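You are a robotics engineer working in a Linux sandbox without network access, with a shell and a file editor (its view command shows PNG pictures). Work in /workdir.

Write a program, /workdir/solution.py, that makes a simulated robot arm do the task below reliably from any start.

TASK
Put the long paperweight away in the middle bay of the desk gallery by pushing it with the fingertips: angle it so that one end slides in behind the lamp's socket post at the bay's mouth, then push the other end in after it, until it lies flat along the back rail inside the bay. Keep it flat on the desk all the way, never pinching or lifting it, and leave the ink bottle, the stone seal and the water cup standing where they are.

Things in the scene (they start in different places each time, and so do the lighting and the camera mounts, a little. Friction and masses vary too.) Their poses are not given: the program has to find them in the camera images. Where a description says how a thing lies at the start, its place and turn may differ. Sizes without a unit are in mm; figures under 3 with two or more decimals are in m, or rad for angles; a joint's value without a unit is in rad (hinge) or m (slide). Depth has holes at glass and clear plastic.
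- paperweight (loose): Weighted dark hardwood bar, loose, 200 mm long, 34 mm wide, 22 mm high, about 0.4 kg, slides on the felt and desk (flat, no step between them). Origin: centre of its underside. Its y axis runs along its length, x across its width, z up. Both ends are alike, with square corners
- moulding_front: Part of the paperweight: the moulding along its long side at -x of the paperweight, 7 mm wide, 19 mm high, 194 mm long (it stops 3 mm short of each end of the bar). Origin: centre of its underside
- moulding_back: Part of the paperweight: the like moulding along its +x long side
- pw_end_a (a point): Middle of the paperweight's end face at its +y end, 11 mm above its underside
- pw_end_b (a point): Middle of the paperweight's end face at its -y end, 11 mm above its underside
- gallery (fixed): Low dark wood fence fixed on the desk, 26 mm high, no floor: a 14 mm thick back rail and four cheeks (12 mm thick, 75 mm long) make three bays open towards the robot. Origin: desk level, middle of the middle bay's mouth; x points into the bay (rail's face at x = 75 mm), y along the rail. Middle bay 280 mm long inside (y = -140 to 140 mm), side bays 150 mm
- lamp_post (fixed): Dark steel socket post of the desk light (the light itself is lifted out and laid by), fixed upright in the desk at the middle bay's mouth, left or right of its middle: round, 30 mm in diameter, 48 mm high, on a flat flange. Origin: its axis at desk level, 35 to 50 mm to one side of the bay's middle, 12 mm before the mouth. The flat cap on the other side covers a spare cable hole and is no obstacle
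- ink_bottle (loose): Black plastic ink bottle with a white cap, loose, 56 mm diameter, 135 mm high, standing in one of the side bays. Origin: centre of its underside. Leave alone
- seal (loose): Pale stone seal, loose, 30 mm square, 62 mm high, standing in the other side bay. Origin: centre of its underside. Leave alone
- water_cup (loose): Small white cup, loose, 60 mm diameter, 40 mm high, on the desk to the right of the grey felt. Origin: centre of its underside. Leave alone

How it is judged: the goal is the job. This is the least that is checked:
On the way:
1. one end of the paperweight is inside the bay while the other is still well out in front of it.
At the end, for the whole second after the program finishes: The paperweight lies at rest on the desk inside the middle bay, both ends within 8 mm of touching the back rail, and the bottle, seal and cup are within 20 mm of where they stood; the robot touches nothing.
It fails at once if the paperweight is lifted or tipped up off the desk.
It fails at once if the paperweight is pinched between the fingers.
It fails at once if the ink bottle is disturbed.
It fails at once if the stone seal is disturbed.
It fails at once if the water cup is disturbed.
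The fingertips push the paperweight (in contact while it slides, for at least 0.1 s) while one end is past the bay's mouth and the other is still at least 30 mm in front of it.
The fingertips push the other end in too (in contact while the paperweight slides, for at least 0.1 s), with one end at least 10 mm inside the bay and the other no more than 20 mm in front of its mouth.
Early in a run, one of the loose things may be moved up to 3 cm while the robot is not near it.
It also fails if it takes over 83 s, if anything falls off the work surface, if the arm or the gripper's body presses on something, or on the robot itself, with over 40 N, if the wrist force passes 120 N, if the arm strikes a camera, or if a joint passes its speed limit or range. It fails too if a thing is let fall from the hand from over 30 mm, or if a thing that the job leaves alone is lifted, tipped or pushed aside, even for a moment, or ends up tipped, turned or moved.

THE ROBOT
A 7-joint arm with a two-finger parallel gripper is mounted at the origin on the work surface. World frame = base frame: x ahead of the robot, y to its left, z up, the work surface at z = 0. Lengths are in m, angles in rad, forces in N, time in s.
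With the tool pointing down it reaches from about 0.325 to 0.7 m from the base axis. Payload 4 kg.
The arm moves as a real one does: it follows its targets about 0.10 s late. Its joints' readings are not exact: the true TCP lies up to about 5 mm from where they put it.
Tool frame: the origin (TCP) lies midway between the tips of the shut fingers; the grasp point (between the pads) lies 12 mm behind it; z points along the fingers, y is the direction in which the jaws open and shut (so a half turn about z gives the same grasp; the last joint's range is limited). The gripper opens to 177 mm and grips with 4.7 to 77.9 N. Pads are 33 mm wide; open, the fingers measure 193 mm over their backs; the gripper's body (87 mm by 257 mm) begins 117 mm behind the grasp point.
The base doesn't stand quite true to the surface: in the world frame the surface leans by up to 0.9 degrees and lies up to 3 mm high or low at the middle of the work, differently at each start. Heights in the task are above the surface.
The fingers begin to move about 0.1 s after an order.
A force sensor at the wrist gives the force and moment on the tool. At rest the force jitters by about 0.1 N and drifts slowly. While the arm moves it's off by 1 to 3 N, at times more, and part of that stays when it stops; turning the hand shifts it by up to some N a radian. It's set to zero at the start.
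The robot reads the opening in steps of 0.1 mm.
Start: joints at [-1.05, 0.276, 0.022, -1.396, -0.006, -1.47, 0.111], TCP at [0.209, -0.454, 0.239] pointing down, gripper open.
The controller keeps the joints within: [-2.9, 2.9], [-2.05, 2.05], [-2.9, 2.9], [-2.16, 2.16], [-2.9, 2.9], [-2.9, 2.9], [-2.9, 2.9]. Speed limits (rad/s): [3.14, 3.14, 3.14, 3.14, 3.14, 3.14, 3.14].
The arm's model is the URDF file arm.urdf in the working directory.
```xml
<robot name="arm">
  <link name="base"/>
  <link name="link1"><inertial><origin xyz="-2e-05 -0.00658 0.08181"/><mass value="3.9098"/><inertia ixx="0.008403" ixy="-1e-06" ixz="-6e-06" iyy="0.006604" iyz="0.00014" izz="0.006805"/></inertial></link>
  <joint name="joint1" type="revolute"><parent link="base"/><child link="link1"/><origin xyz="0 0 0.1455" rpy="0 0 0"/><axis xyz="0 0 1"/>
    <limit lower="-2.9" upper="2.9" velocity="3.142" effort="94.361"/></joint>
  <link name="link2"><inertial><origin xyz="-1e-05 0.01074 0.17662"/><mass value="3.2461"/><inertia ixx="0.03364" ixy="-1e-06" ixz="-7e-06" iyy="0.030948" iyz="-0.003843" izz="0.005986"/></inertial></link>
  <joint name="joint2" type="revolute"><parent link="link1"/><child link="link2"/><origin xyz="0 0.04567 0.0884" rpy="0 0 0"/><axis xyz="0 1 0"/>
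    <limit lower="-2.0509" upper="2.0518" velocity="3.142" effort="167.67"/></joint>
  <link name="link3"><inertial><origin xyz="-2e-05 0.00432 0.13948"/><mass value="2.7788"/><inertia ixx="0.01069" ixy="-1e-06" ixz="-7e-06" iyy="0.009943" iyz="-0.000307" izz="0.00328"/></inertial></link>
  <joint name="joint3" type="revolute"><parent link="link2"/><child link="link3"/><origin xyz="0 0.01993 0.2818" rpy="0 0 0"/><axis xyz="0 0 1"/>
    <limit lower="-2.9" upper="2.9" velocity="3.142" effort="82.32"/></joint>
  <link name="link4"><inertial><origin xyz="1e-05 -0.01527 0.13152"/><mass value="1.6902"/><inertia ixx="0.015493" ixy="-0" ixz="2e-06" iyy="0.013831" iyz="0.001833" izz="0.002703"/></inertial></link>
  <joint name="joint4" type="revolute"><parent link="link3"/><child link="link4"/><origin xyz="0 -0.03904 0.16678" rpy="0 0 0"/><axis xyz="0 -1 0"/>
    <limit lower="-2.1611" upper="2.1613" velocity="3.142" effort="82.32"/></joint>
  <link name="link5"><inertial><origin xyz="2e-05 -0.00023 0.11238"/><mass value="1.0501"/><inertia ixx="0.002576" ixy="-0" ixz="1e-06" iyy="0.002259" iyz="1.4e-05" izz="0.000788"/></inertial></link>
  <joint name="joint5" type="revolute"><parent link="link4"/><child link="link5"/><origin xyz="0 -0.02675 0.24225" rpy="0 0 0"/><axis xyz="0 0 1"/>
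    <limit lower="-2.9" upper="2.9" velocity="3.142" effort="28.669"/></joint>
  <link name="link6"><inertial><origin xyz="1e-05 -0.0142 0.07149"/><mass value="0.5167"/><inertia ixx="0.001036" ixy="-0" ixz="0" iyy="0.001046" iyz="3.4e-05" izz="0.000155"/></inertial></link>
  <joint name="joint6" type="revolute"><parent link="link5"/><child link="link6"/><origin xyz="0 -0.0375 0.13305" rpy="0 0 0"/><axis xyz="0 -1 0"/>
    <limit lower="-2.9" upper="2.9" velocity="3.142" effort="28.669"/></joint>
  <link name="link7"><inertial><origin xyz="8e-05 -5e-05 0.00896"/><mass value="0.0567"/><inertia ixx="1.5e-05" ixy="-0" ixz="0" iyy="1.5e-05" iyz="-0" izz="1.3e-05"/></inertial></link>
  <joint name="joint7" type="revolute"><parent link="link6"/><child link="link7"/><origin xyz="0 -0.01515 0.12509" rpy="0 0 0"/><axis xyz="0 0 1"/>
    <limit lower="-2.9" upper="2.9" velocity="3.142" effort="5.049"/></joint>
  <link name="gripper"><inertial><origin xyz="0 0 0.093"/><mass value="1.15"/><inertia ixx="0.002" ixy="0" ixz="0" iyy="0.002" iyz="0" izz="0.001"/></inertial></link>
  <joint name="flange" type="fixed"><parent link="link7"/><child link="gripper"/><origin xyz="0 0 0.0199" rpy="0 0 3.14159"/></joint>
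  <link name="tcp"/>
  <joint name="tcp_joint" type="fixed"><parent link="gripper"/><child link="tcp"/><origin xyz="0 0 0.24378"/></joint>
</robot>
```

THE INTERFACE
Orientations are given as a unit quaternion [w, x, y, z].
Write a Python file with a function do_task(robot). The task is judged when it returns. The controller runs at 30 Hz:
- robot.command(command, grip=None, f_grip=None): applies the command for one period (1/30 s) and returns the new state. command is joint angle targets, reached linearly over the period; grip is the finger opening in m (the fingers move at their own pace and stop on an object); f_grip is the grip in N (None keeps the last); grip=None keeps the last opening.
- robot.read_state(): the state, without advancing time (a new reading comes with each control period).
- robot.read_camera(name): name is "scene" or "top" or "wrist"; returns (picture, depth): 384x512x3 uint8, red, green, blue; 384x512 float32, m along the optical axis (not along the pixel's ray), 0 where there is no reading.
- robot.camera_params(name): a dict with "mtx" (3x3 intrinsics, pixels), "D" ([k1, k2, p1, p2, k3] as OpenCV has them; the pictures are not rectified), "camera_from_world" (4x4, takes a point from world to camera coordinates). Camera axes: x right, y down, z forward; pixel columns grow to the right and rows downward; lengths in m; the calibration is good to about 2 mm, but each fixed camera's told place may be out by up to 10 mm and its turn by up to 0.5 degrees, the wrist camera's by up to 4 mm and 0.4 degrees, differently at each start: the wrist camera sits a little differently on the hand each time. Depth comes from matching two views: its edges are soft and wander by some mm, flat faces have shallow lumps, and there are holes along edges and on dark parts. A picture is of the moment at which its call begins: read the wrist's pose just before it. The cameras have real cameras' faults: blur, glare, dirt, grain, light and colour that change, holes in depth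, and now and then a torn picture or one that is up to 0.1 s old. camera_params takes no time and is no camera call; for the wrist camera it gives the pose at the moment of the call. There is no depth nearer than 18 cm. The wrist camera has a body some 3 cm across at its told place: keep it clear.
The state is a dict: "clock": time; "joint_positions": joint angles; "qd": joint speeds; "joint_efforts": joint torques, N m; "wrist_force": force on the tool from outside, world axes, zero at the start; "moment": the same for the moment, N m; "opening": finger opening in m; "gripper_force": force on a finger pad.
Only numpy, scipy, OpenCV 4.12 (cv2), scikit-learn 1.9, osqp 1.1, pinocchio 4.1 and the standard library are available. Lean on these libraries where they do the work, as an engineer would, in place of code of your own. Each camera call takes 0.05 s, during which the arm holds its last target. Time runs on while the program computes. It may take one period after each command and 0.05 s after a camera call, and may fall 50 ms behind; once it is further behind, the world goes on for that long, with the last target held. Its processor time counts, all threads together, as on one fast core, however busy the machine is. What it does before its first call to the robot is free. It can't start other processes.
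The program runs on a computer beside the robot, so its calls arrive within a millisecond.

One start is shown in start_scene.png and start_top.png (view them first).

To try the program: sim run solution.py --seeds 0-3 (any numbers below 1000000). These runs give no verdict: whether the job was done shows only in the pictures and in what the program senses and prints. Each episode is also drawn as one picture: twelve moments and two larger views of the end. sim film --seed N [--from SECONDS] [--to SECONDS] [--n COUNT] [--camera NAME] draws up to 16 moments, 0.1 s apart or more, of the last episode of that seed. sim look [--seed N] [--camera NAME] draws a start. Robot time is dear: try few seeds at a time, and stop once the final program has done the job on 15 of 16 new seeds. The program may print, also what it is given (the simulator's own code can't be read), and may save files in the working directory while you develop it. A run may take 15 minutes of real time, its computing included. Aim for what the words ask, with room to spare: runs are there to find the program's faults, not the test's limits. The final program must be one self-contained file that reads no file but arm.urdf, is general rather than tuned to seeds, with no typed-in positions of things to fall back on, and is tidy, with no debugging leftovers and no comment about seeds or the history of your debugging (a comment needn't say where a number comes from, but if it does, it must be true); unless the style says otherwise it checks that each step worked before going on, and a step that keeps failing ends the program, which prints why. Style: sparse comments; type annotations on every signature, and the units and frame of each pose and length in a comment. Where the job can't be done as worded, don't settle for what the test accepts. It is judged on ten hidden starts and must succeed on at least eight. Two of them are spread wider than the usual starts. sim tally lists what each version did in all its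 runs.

View /workdir/start_scene.png

View /workdir/start_top.png

```bash
cd /workdir; ls -la; sim --help; sim run --help; sim look --help; sim film --help; nproc; python3 -V
```

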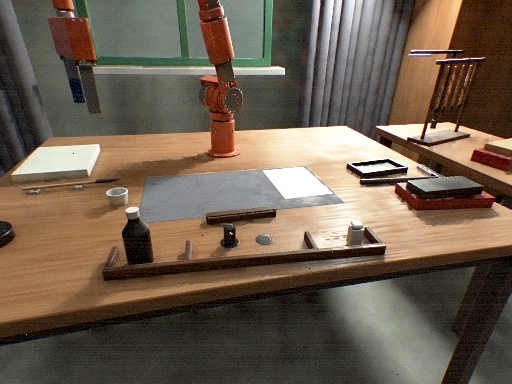

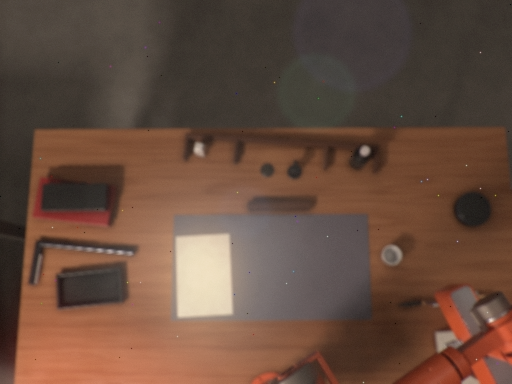

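```text
total 608
drwxr-xr-x  3 agent agent   4096 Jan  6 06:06 .
drwxr-xr-x 23 root  root    4096 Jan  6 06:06 ..
-rw-r--r--  1 agent agent   3474 Jan  1  1970 arm.urdf
drwxr-xr-x  2 agent agent   4096 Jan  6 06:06 pics
-rw-r--r--  1 agent agent 361203 Jan  1  1970 start_scene.png
-rw-r--r--  1 agent agent 238368 Jan  1  1970 start_top.png
usage: sim [-h] {run,look,film,tally} ...

positional arguments:
  {run,look,film,tally}

options:
  -h, --help            show this help message and exit
usage: sim run [-h] [--seeds SEEDS] [--film] program

positional arguments:
  program

options:
  -h, --help     show this help message and exit
  --seeds SEEDS
  --film
usage: sim look [-h] [--seed SEED] [--camera CAMERA]

options:
  -h, --help       show this help message and exit
  --seed SEED
  --camera CAMERA
usage: sim film [-h] [--seed SEED] [--from START] [--to STOP] [--n N]
                [--camera CAMERA]

options:
  -h, --help       show this help message and exit
  --seed SEED
  --from START
  --to STOP
  --n N
  --camera CAMERA
4
Python 3.13.15
```

```bash
cd /workdir; mkdir -p dev; cat > dev/probe.py <<'E'
import numpy as np, pickle, time
def do_task(robot):
    s=robot.read_state(); print(s)
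    out={}
    for n in ("scene","top","wrist"):
        p=robot.camera_params(n); im,d=robot.read_camera(n); out[n]=(p,im,d); print(n,p)
    out['s']=s
    pickle.dump(out,open(f'/workdir/dev/p_{int(time.time()*1000)%10**8}.pkl','wb'))
E
sim run dev/probe.py --seeds 0; ls dev pics; for s in 1 2 3 4 5 6; do sim look --seed $s --camera top; done; sim look --seed 1 --camera wrist; sim tally
```

```text
seed 0: ran (1.45 s)
  peaks (forces smoothed over 0.04 s; joint_speed as a share of its limit): {'wrist_N': 0.14, 'joint_speed': 0.0}
  printed:
    {'clock': 0.0, 'joint_positions': array([-1.04823397,  0.27573127,  0.02609222, -1.39631576, -0.00402678,
           -1.47059038,  0.1112914 ]), 'qd': array([-1.99582145e-03, -8.07354875e-04, -1.46871264e-03,  6.80861201e-04,
           -7.78414633e-06,  1.59851484e-03, -1.63928893e-04]), 'joint_efforts': array([ -0.2231093 , -28.17614907,  -0.9298343 ,  15.47078239,
            -1.01867987,   0.1399956 ,   0.03960593]), 'wrist_force': array([0., 0., 0.]), 'moment': array([-0.00246252, -0.00159285, -0.00370402]), 'gripper_force': 0.0, 'opening': 0.177378}
    scene {'mtx': array([[314.64,   0.  , 259.5 ],
           [  0.  , 314.64, 197.18],
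           [  0.  ,   0.  ,   1.  ]]), 'D': array([0.0516, 0.    , 0.    , 0.    , 0.    ]), 'camera_from_world': array([[ 0.21610376,  0.97624447,  0.01568099, -0.13920866],
           [ 0.4646396 , -0.08870185, -0.88104598, -0.2244568 ],
           [-0.85872534,  0.19768336, -0.47277065,  1.38952492],
           [ 0.        ,  0.        ,  0.        ,  1.        ]])}
    top {'mtx': array([[482.77333333,   0.        , 269.9       ],
           [  0.        , 482.77333333, 203.55333333],
           [  0.        ,   0.        ,   1.        ]]), 'D': array([-0.0103,  0.    ,  0.    ,  0.    ,  0.    ]), 'camera_from_world': array([[-0.01015743, -0.99991839, -0.00774882,  0.00866771],
           [-0.98698935,  0.01126903, -0.16039025,  0.57980323],
           [ 0.16046448,  0.00601885, -0.98702326,  1.45504201],
           [ 0.        ,  0.        ,  0.        ,  1.        ]])}
    wrist {'mtx': array([[214.81066667,   0.        , 255.5       ],
           [  0.        , 214.81066667, 191.5       ],
           [  0.        ,   0.        ,   1.        ]]), 'D': array([0., 0., 0., 0., 0.]), 'camera_from_world': array([[-0.90565402, -0.4240124 , -0.0020689 , -0.01520867],
           [-0.41559526,  0.88668695,  0.20264955,  0.46274786],
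           [-0.08409146,  0.1843902 , -0.97924914,  0.56675309],
           [ 0.        ,  0.        ,  0.        ,  1.        ]])}
1 run
dev:
p_15625624.pkl
probe.py

pics:
picture: /workdir/pics/look_1.png
picture: /workdir/pics/look_2.png
picture: /workdir/pics/look_3.png
picture: /workdir/pics/look_4.png
picture: /workdir/pics/look_5.png
picture: /workdir/pics/look_6.png
picture: /workdir/pics/look_7.png
version 1, dev/probe.py: 1 runs, on seeds 0; peak wrist force 0 N, highest fall 0 mm, largest shift of a thing to be left alone 0 mm
The program as it stands hasn't run.
```

```bash
cd /workdir; python3 -c "
import cv2,numpy as np
ims=[cv2.imread(f'pics/look_{i}.png') for i in range(1,7)]
print([i.shape for i in ims])
ims=[cv2.resize(i,(768,576)) for i in ims]
cv2.imwrite('dev/m.png',np.vstack([np.hstack(ims[i:i+2]) for i in (0,2,4)]))
import pickle,glob
o=pickle.load(open(glob.glob('dev/p_*.pkl')[0],'rb'))
rows=[]
for n in ('scene','top','wrist'):
    p,im,d=o[n]
    v,u=np.mgrid[:384,:512]; K=p['mtx']
    r=cv2.undistortPoints(np.stack([u,v],-1).reshape(-1,1,2).astype(float),K,p['D']).reshape(384,512,2)
    P=np.dstack([r*d[...,None],d]); T=np.linalg.inv(p['camera_from_world']); W=P@T[:3,:3].T+T[:3,3]
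    print(n,T[:3,3])
    c=cv2.applyColorMap(np.clip((W[...,2]+.02)/.08*255,0,255).astype(np.uint8),cv2.COLORMAP_TURBO); c[d==0]=0
    rows.append(cv2.resize(np.hstack([im[...,::-1],c]),None,fx=1.5,fy=1.5))
cv2.imwrite('dev/n.png',np.vstack(rows))
"
```

View /workdir/dev/m.png

View /workdir/dev/n.png

```text
[(384, 512, 3), (384, 512, 3), (384, 512, 3), (384, 512, 3), (384, 512, 3), (384, 512, 3)]
scene [ 1.32759529 -0.158694    0.46135276]
top [ 0.33886509 -0.0066245   1.52922226]
wrist [ 0.22620111 -0.52126486  0.46118537]
```

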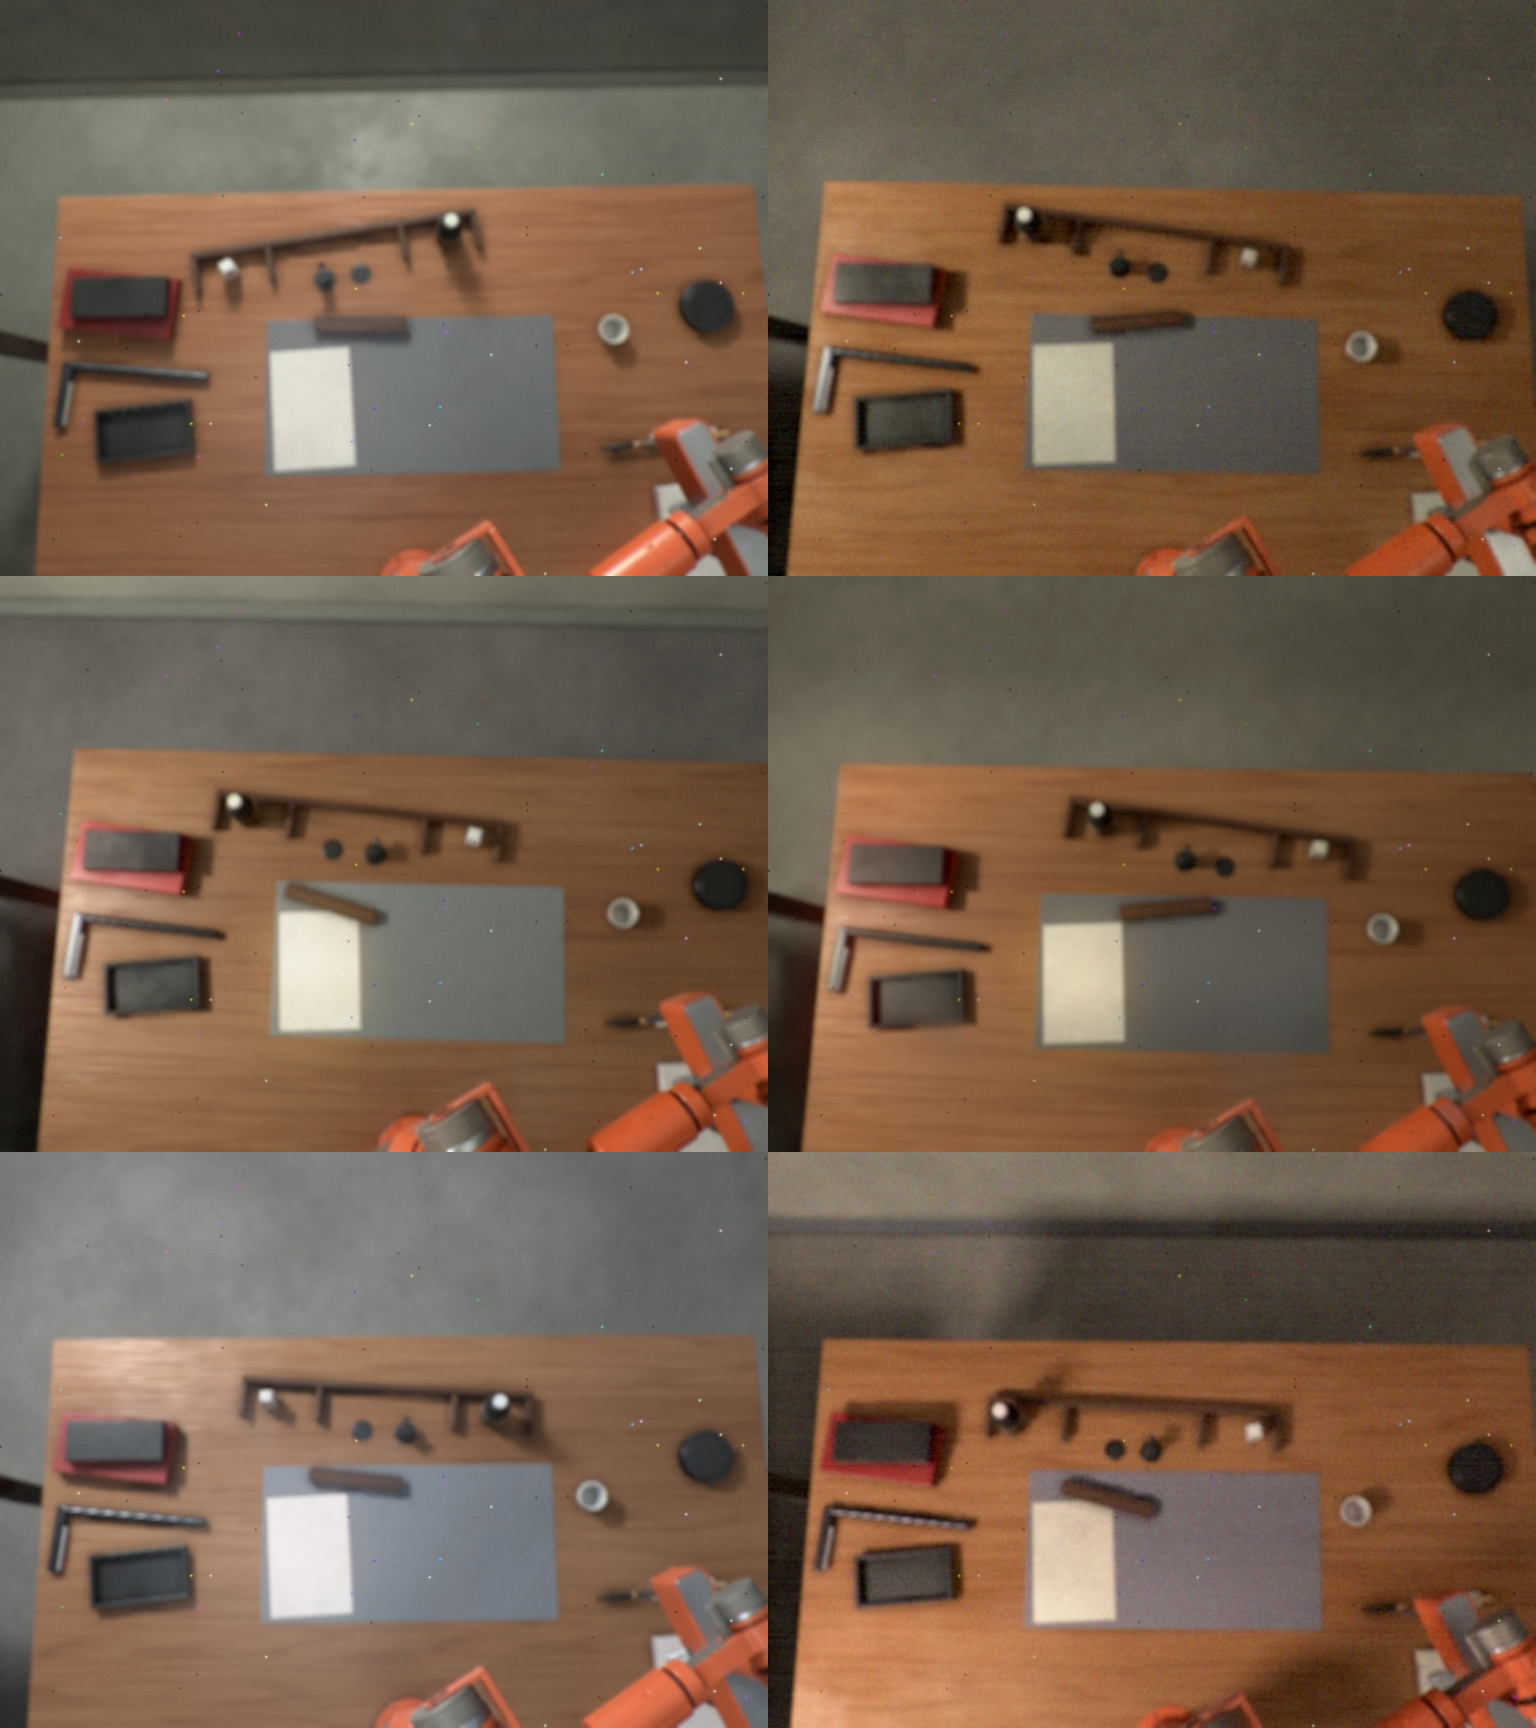

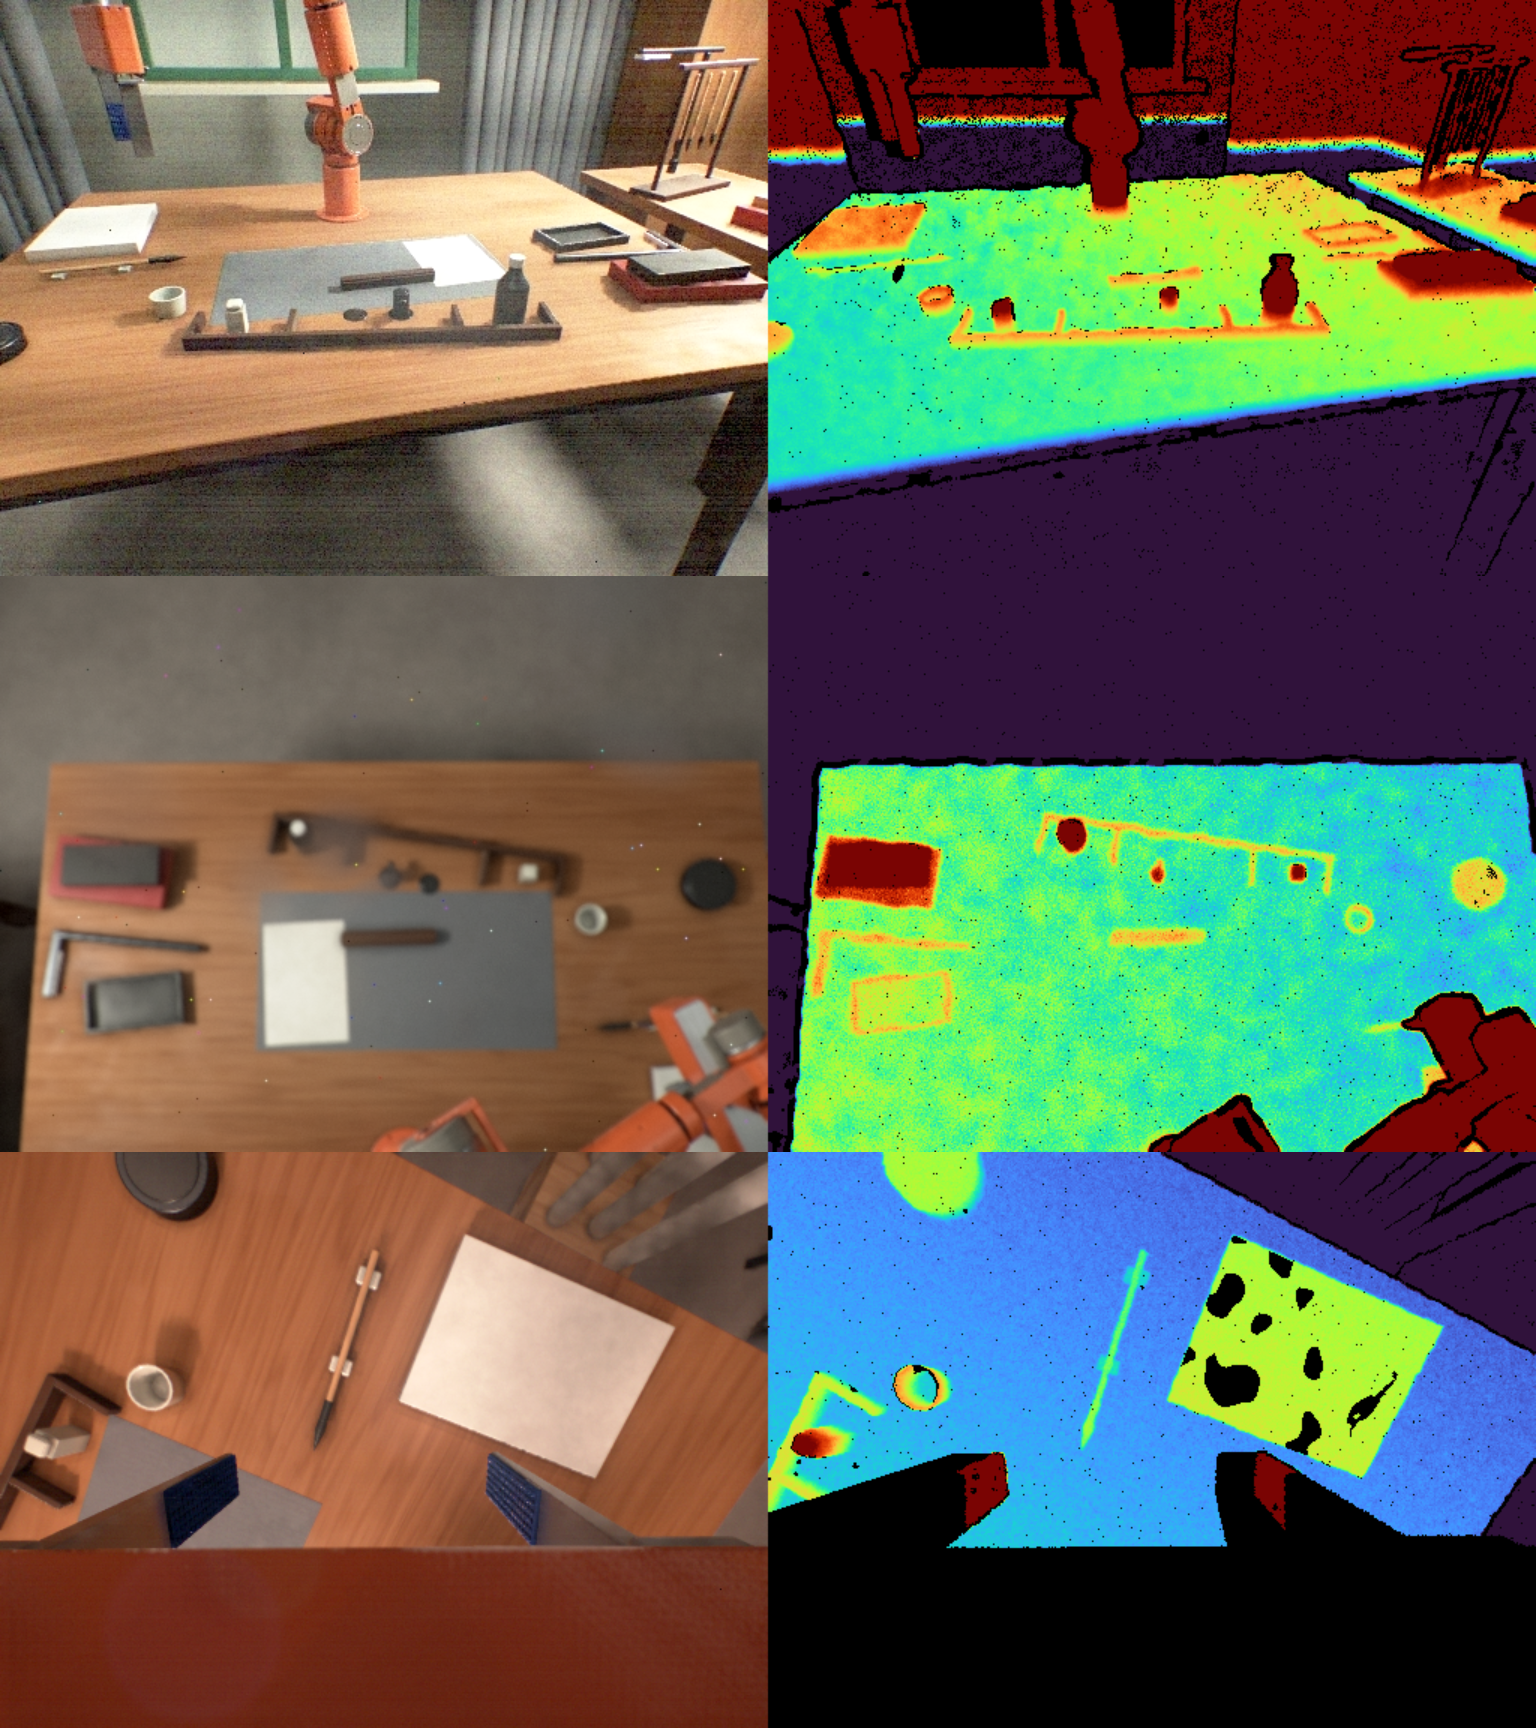

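```bash
cd /workdir; cat > dev/probe2.py <<'E'
import numpy as np, pickle, time, pinocchio as pin
M=pin.buildModelFromUrdf('arm.urdf'); D=M.createData(); F=M.getFrameId('tcp')
def fk(q):
    pin.framesForwardKinematics(M,D,q); return D.oMf[F].copy()
def do_task(robot):
    s=robot.read_state(); q=s['joint_positions'].copy(); T=fk(q)
    C=np.linalg.inv(robot.camera_params('wrist')['camera_from_world'])
    print(T, np.linalg.inv(T.homogeneous)@C)
    sg=np.sign((np.linalg.inv(T.homogeneous)@C)[0,3])
    def R(y):
        x=sg*np.array([np.cos(y),np.sin(y),0]); z=np.array([0,0,-1.]); return np.c_[x,np.cross(z,x),z]
    cur=np.r_[T.translation,np.arctan2(sg*T.rotation[1,0],sg*T.rotation[0,0])]
    out=[]; log=[]
    def step(p,g):
        nonlocal q
        for i in range(3):
            T=fk(q); e=np.r_[p[:3]-T.translation,pin.log3(R(p[3])@T.rotation.T)]
            J=pin.computeFrameJacobian(M,D,q,F,pin.LOCAL_WORLD_ALIGNED)
            Ji=J.T@np.linalg.inv(J@J.T+1e-5*np.eye(6)); n=np.zeros(7); n[2]=-.05*q[2]
            q=q+Ji@e+n-Ji@J@n
        s=robot.command(q,grip=g); log.append(np.r_[s['clock'],p,fk(s['joint_positions']).translation,s['wrist_force']]); return s
    def go(p,t,g):
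        nonlocal cur
        p=np.array(p,float); n=int(t*30)
        for i in range(1,n+1):
            u=i/n; step(cur+(p-cur)*u**3*(10-15*u+6*u*u),g)
        cur=p
        for i in range(8): s=step(p,g)
        print(round(s['clock'],2),p,(fk(s['joint_positions']).translation-p[:3]).round(4),s['wrist_force'].round(2),s['opening'],q.round(2))
    def snap(*ns):
        for n in ns:
            p=robot.camera_params(n); s=robot.read_state(); im,d=robot.read_camera(n); out.append((n,p,im,d,s,fk(s['joint_positions']).homogeneous))
    snap('top','top')
    go([.46,0,.17,0],2.2,.1); snap('wrist','wrist')
    go([.5,0,.08,0],1,0.); snap('wrist','scene')
    go([.5,0,.08,.5],1,.1); snap('wrist','scene')
    go([.36,-.05,.08,0],1.2,.0); go([.36,-.05,.02,0],1,.0); snap('wrist','scene')
    f0=robot.read_state()['wrist_force']
    for i in range(100):
        cur[2]-=.0004; s=step(cur,0.)
        if s['wrist_force'][2]-f0[2]>4: break
    print(np.array(log[-8:]).round(4))
    go(cur+[0,0,.01,0],.4,0.); snap('wrist')
    pickle.dump((out,log),open(f'/workdir/dev/q_{int(time.time()*1000)%10**8}.pkl','wb'))
E
sim run dev/probe2.py --seeds 1; ls dev pics
cat > dev/show.py <<'E'
import cv2,numpy as np,pickle,sys
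out,log=pickle.load(open(sys.argv[1],'rb'))
rows=[]
for n,p,im,d,s,TT in out:
    if n!='wrist': continue
    v,u=np.mgrid[:384,:512]; K=p['mtx']
    r=np.dstack([(u-K[0,2])/K[0,0],(v-K[1,2])/K[1,1]])
    P=np.dstack([r*d[...,None],d]); T=np.linalg.inv(p['camera_from_world']); W=P@T[:3,:3].T+T[:3,3]
    c=cv2.applyColorMap(np.clip((W[...,2]+.015)/.07*255,0,255).astype(np.uint8),cv2.COLORMAP_TURBO); c[d==0]=0
    rows.append(cv2.resize(np.hstack([im[:280,:,::-1],c[:280]]),None,fx=1.7,fy=1.7))
cv2.imwrite('dev/n.png',np.vstack(rows[1:5]))
E
python3 dev/show.py dev/q_*.pkl
```

View /workdir/dev/n.png

```text
seed 1: ran (12.05 s)
  peaks (forces smoothed over 0.04 s; joint_speed as a share of its limit): {'wrist_N': 12.87, 'joint_speed': 0.31}
  printed:
      R =
       0.418502   -0.908214 -0.00188716
      -0.908171   -0.418501  0.00907606
    -0.00903279 -0.00208448   -0.999957
      p =  0.209646 -0.451852  0.234887
     [[ 1.11146095e-03 -9.79496660e-01 -2.01457336e-01  6.79829674e-02]
     [ 9.99998978e-01  9.07608983e-04  1.10425288e-03  1.57162811e-02]
     [-8.98767522e-04 -2.01458358e-01  9.79496668e-01 -2.23054328e-01]
     [ 0.00000000e+00  0.00000000e+00  0.00000000e+00  1.00000000e+00]]
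    2.57 [0.46 0.   0.17 0.  ] [-0.0006 -0.      0.0001] [-0.03  0.66 -0.83] 0.100011 [ 0.09  0.22  0.03 -1.66 -0.01 -1.27  0.12]
    3.93 [0.5  0.   0.08 0.  ] [ 0.0002 -0.0006  0.0003] [-0.15  0.64 -0.79] 0.000444 [ 0.1   0.38  0.   -1.69 -0.   -1.07  0.11]
    5.3 [0.5  0.   0.08 0.5 ] [-0.0014 -0.0003 -0.0014] [-0.12  0.5  -0.35] 0.100011 [ 0.09  0.38  0.02 -1.69 -0.01 -1.07 -0.39]
    6.87 [ 0.36 -0.05  0.08  0.  ] [0.0003 0.0013 0.0001] [ 0.42  0.61 -0.58] 0.000444 [ 0.03  0.11 -0.02 -2.05  0.   -0.97  0.  ]
    8.13 [ 0.36 -0.05  0.02  0.  ] [0.0001 0.     0.0001] [ 0.19  0.35 -0.42] 0.000444 [ 0.01  0.21 -0.   -2.14  0.   -0.79  0.01]
    [[ 9.80000e+00  3.60000e-01 -5.00000e-02  1.20000e-03  0.00000e+00
       3.61700e-01 -5.00000e-02  2.80000e-03 -1.11900e-01  1.54700e-01
       2.04900e-01]
     [ 9.83330e+00  3.60000e-01 -5.00000e-02  8.00000e-04  0.00000e+00
       3.62000e-01 -5.00000e-02  2.60000e-03  6.85000e-02  3.12300e-01
      -2.47400e-01]
     [ 9.86670e+00  3.60000e-01 -5.00000e-02  4.00000e-04  0.00000e+00
       3.62300e-01 -5.00000e-02  2.30000e-03  1.75700e-01  3.49500e-01
      -3.36700e-01]
     [ 9.90000e+00  3.60000e-01 -5.00000e-02  0.00000e+00  0.00000e+00
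       3.62600e-01 -5.00000e-02  2.00000e-03 -2.12200e-01  3.23600e-01
      -6.14600e-01]
     [ 9.93330e+00  3.60000e-01 -5.00000e-02 -4.00000e-04  0.00000e+00
       3.62900e-01 -5.00000e-02  1.70000e-03  1.87000e-02  5.21400e-01
      -6.51300e-01]
     [ 9.96670e+00  3.60000e-01 -5.00000e-02 -8.00000e-04  0.00000e+00
       3.63200e-01 -5.00000e-02  1.40000e-03 -2.64400e-01  3.71600e-01
      -9.43000e-01]
     [ 1.00000e+01  3.60000e-01 -5.00000e-02 -1.20000e-03  0.00000e+00
       3.63400e-01 -5.00000e-02  1.10000e-03  1.75700e-01  5.37600e-01
      -7.01600e-01]
     [ 1.00333e+01  3.60000e-01 -5.00000e-02 -1.60000e-03  0.00000e+00
       3.63500e-01 -5.00000e-02  9.00000e-04 -1.07940e+00  7.97200e-01
       5.22020e+00]]
    10.7 [ 0.36   -0.05    0.0084  0.    ] [-0.001  -0.     -0.0007] [ 0.09  0.39 -0.43] 0.000444 [ 0.01  0.23 -0.   -2.16  0.   -0.75  0.01]
seed 1 drawn, picture: /workdir/pics/film_2_1.png
1 run
dev:
m.png
n.png
p_15625624.pkl
probe.py
probe2.py
q_15878973.pkl

pics:
film_2_1.png
look_1.png
look_2.png
look_3.png
look_4.png
look_5.png
look_6.png
look_7.png
```

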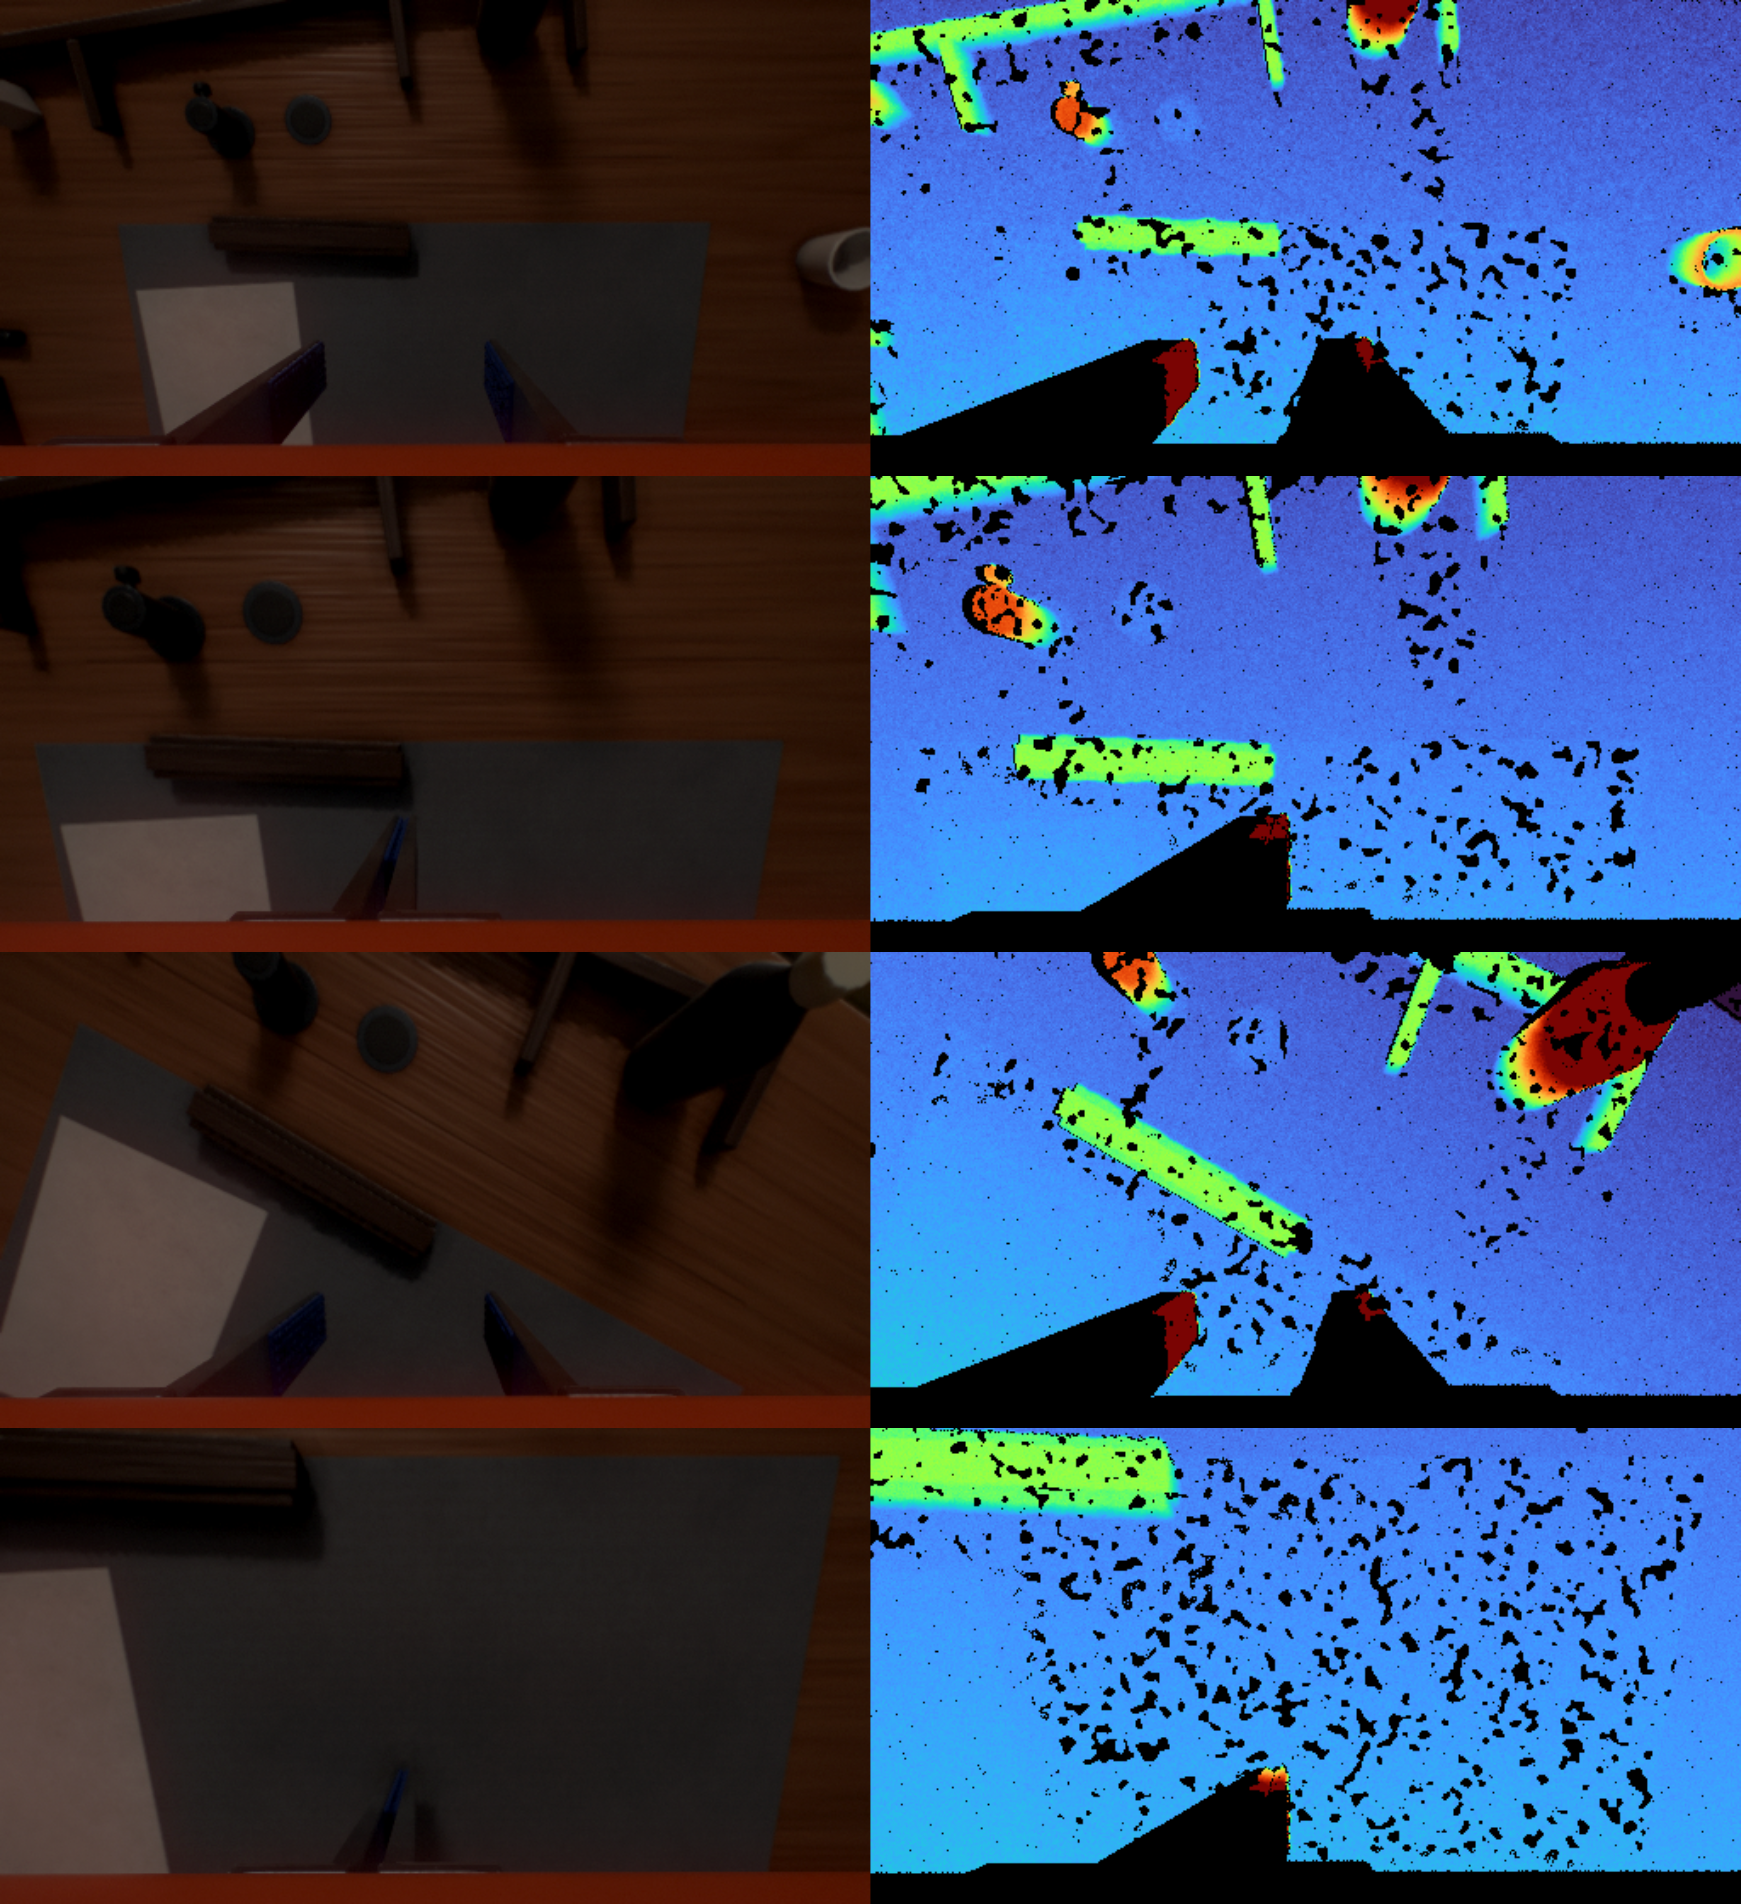

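```bash
cd /workdir; python3 -c "
import cv2,numpy as np,pickle,glob
out,log=pickle.load(open(glob.glob('dev/q_*.pkl')[0],'rb'))
ims=[]
for n,p,im,d,s,T in out:
    if n=='top': continue
    c=p['camera_from_world']@T[:,3]; u=(p['mtx']@c[:3]/c[2])[:2].astype(int)
    if n=='scene': cr=im[max(0,u[1]-80):,u[0]-50:u[0]+50][:100]
    else:
        cr=(255*(im/255.)**.5).astype(np.uint8)[180:280,u[0]-50:u[0]+50]; print(u)
    ims.append(cv2.resize(cr[...,::-1],(560,560),interpolation=cv2.INTER_CUBIC))
cv2.imwrite('dev/n.png',np.vstack([np.hstack([ims[3],ims[5],ims[7]]),np.hstack([ims[1],ims[2],ims[8]])]))
"
```

View /workdir/dev/n.png

View /workdir/pics/film_2_1.png

```text
[240 211]
[240 211]
[240 211]
[240 211]
[240 211]
[240 211]
```

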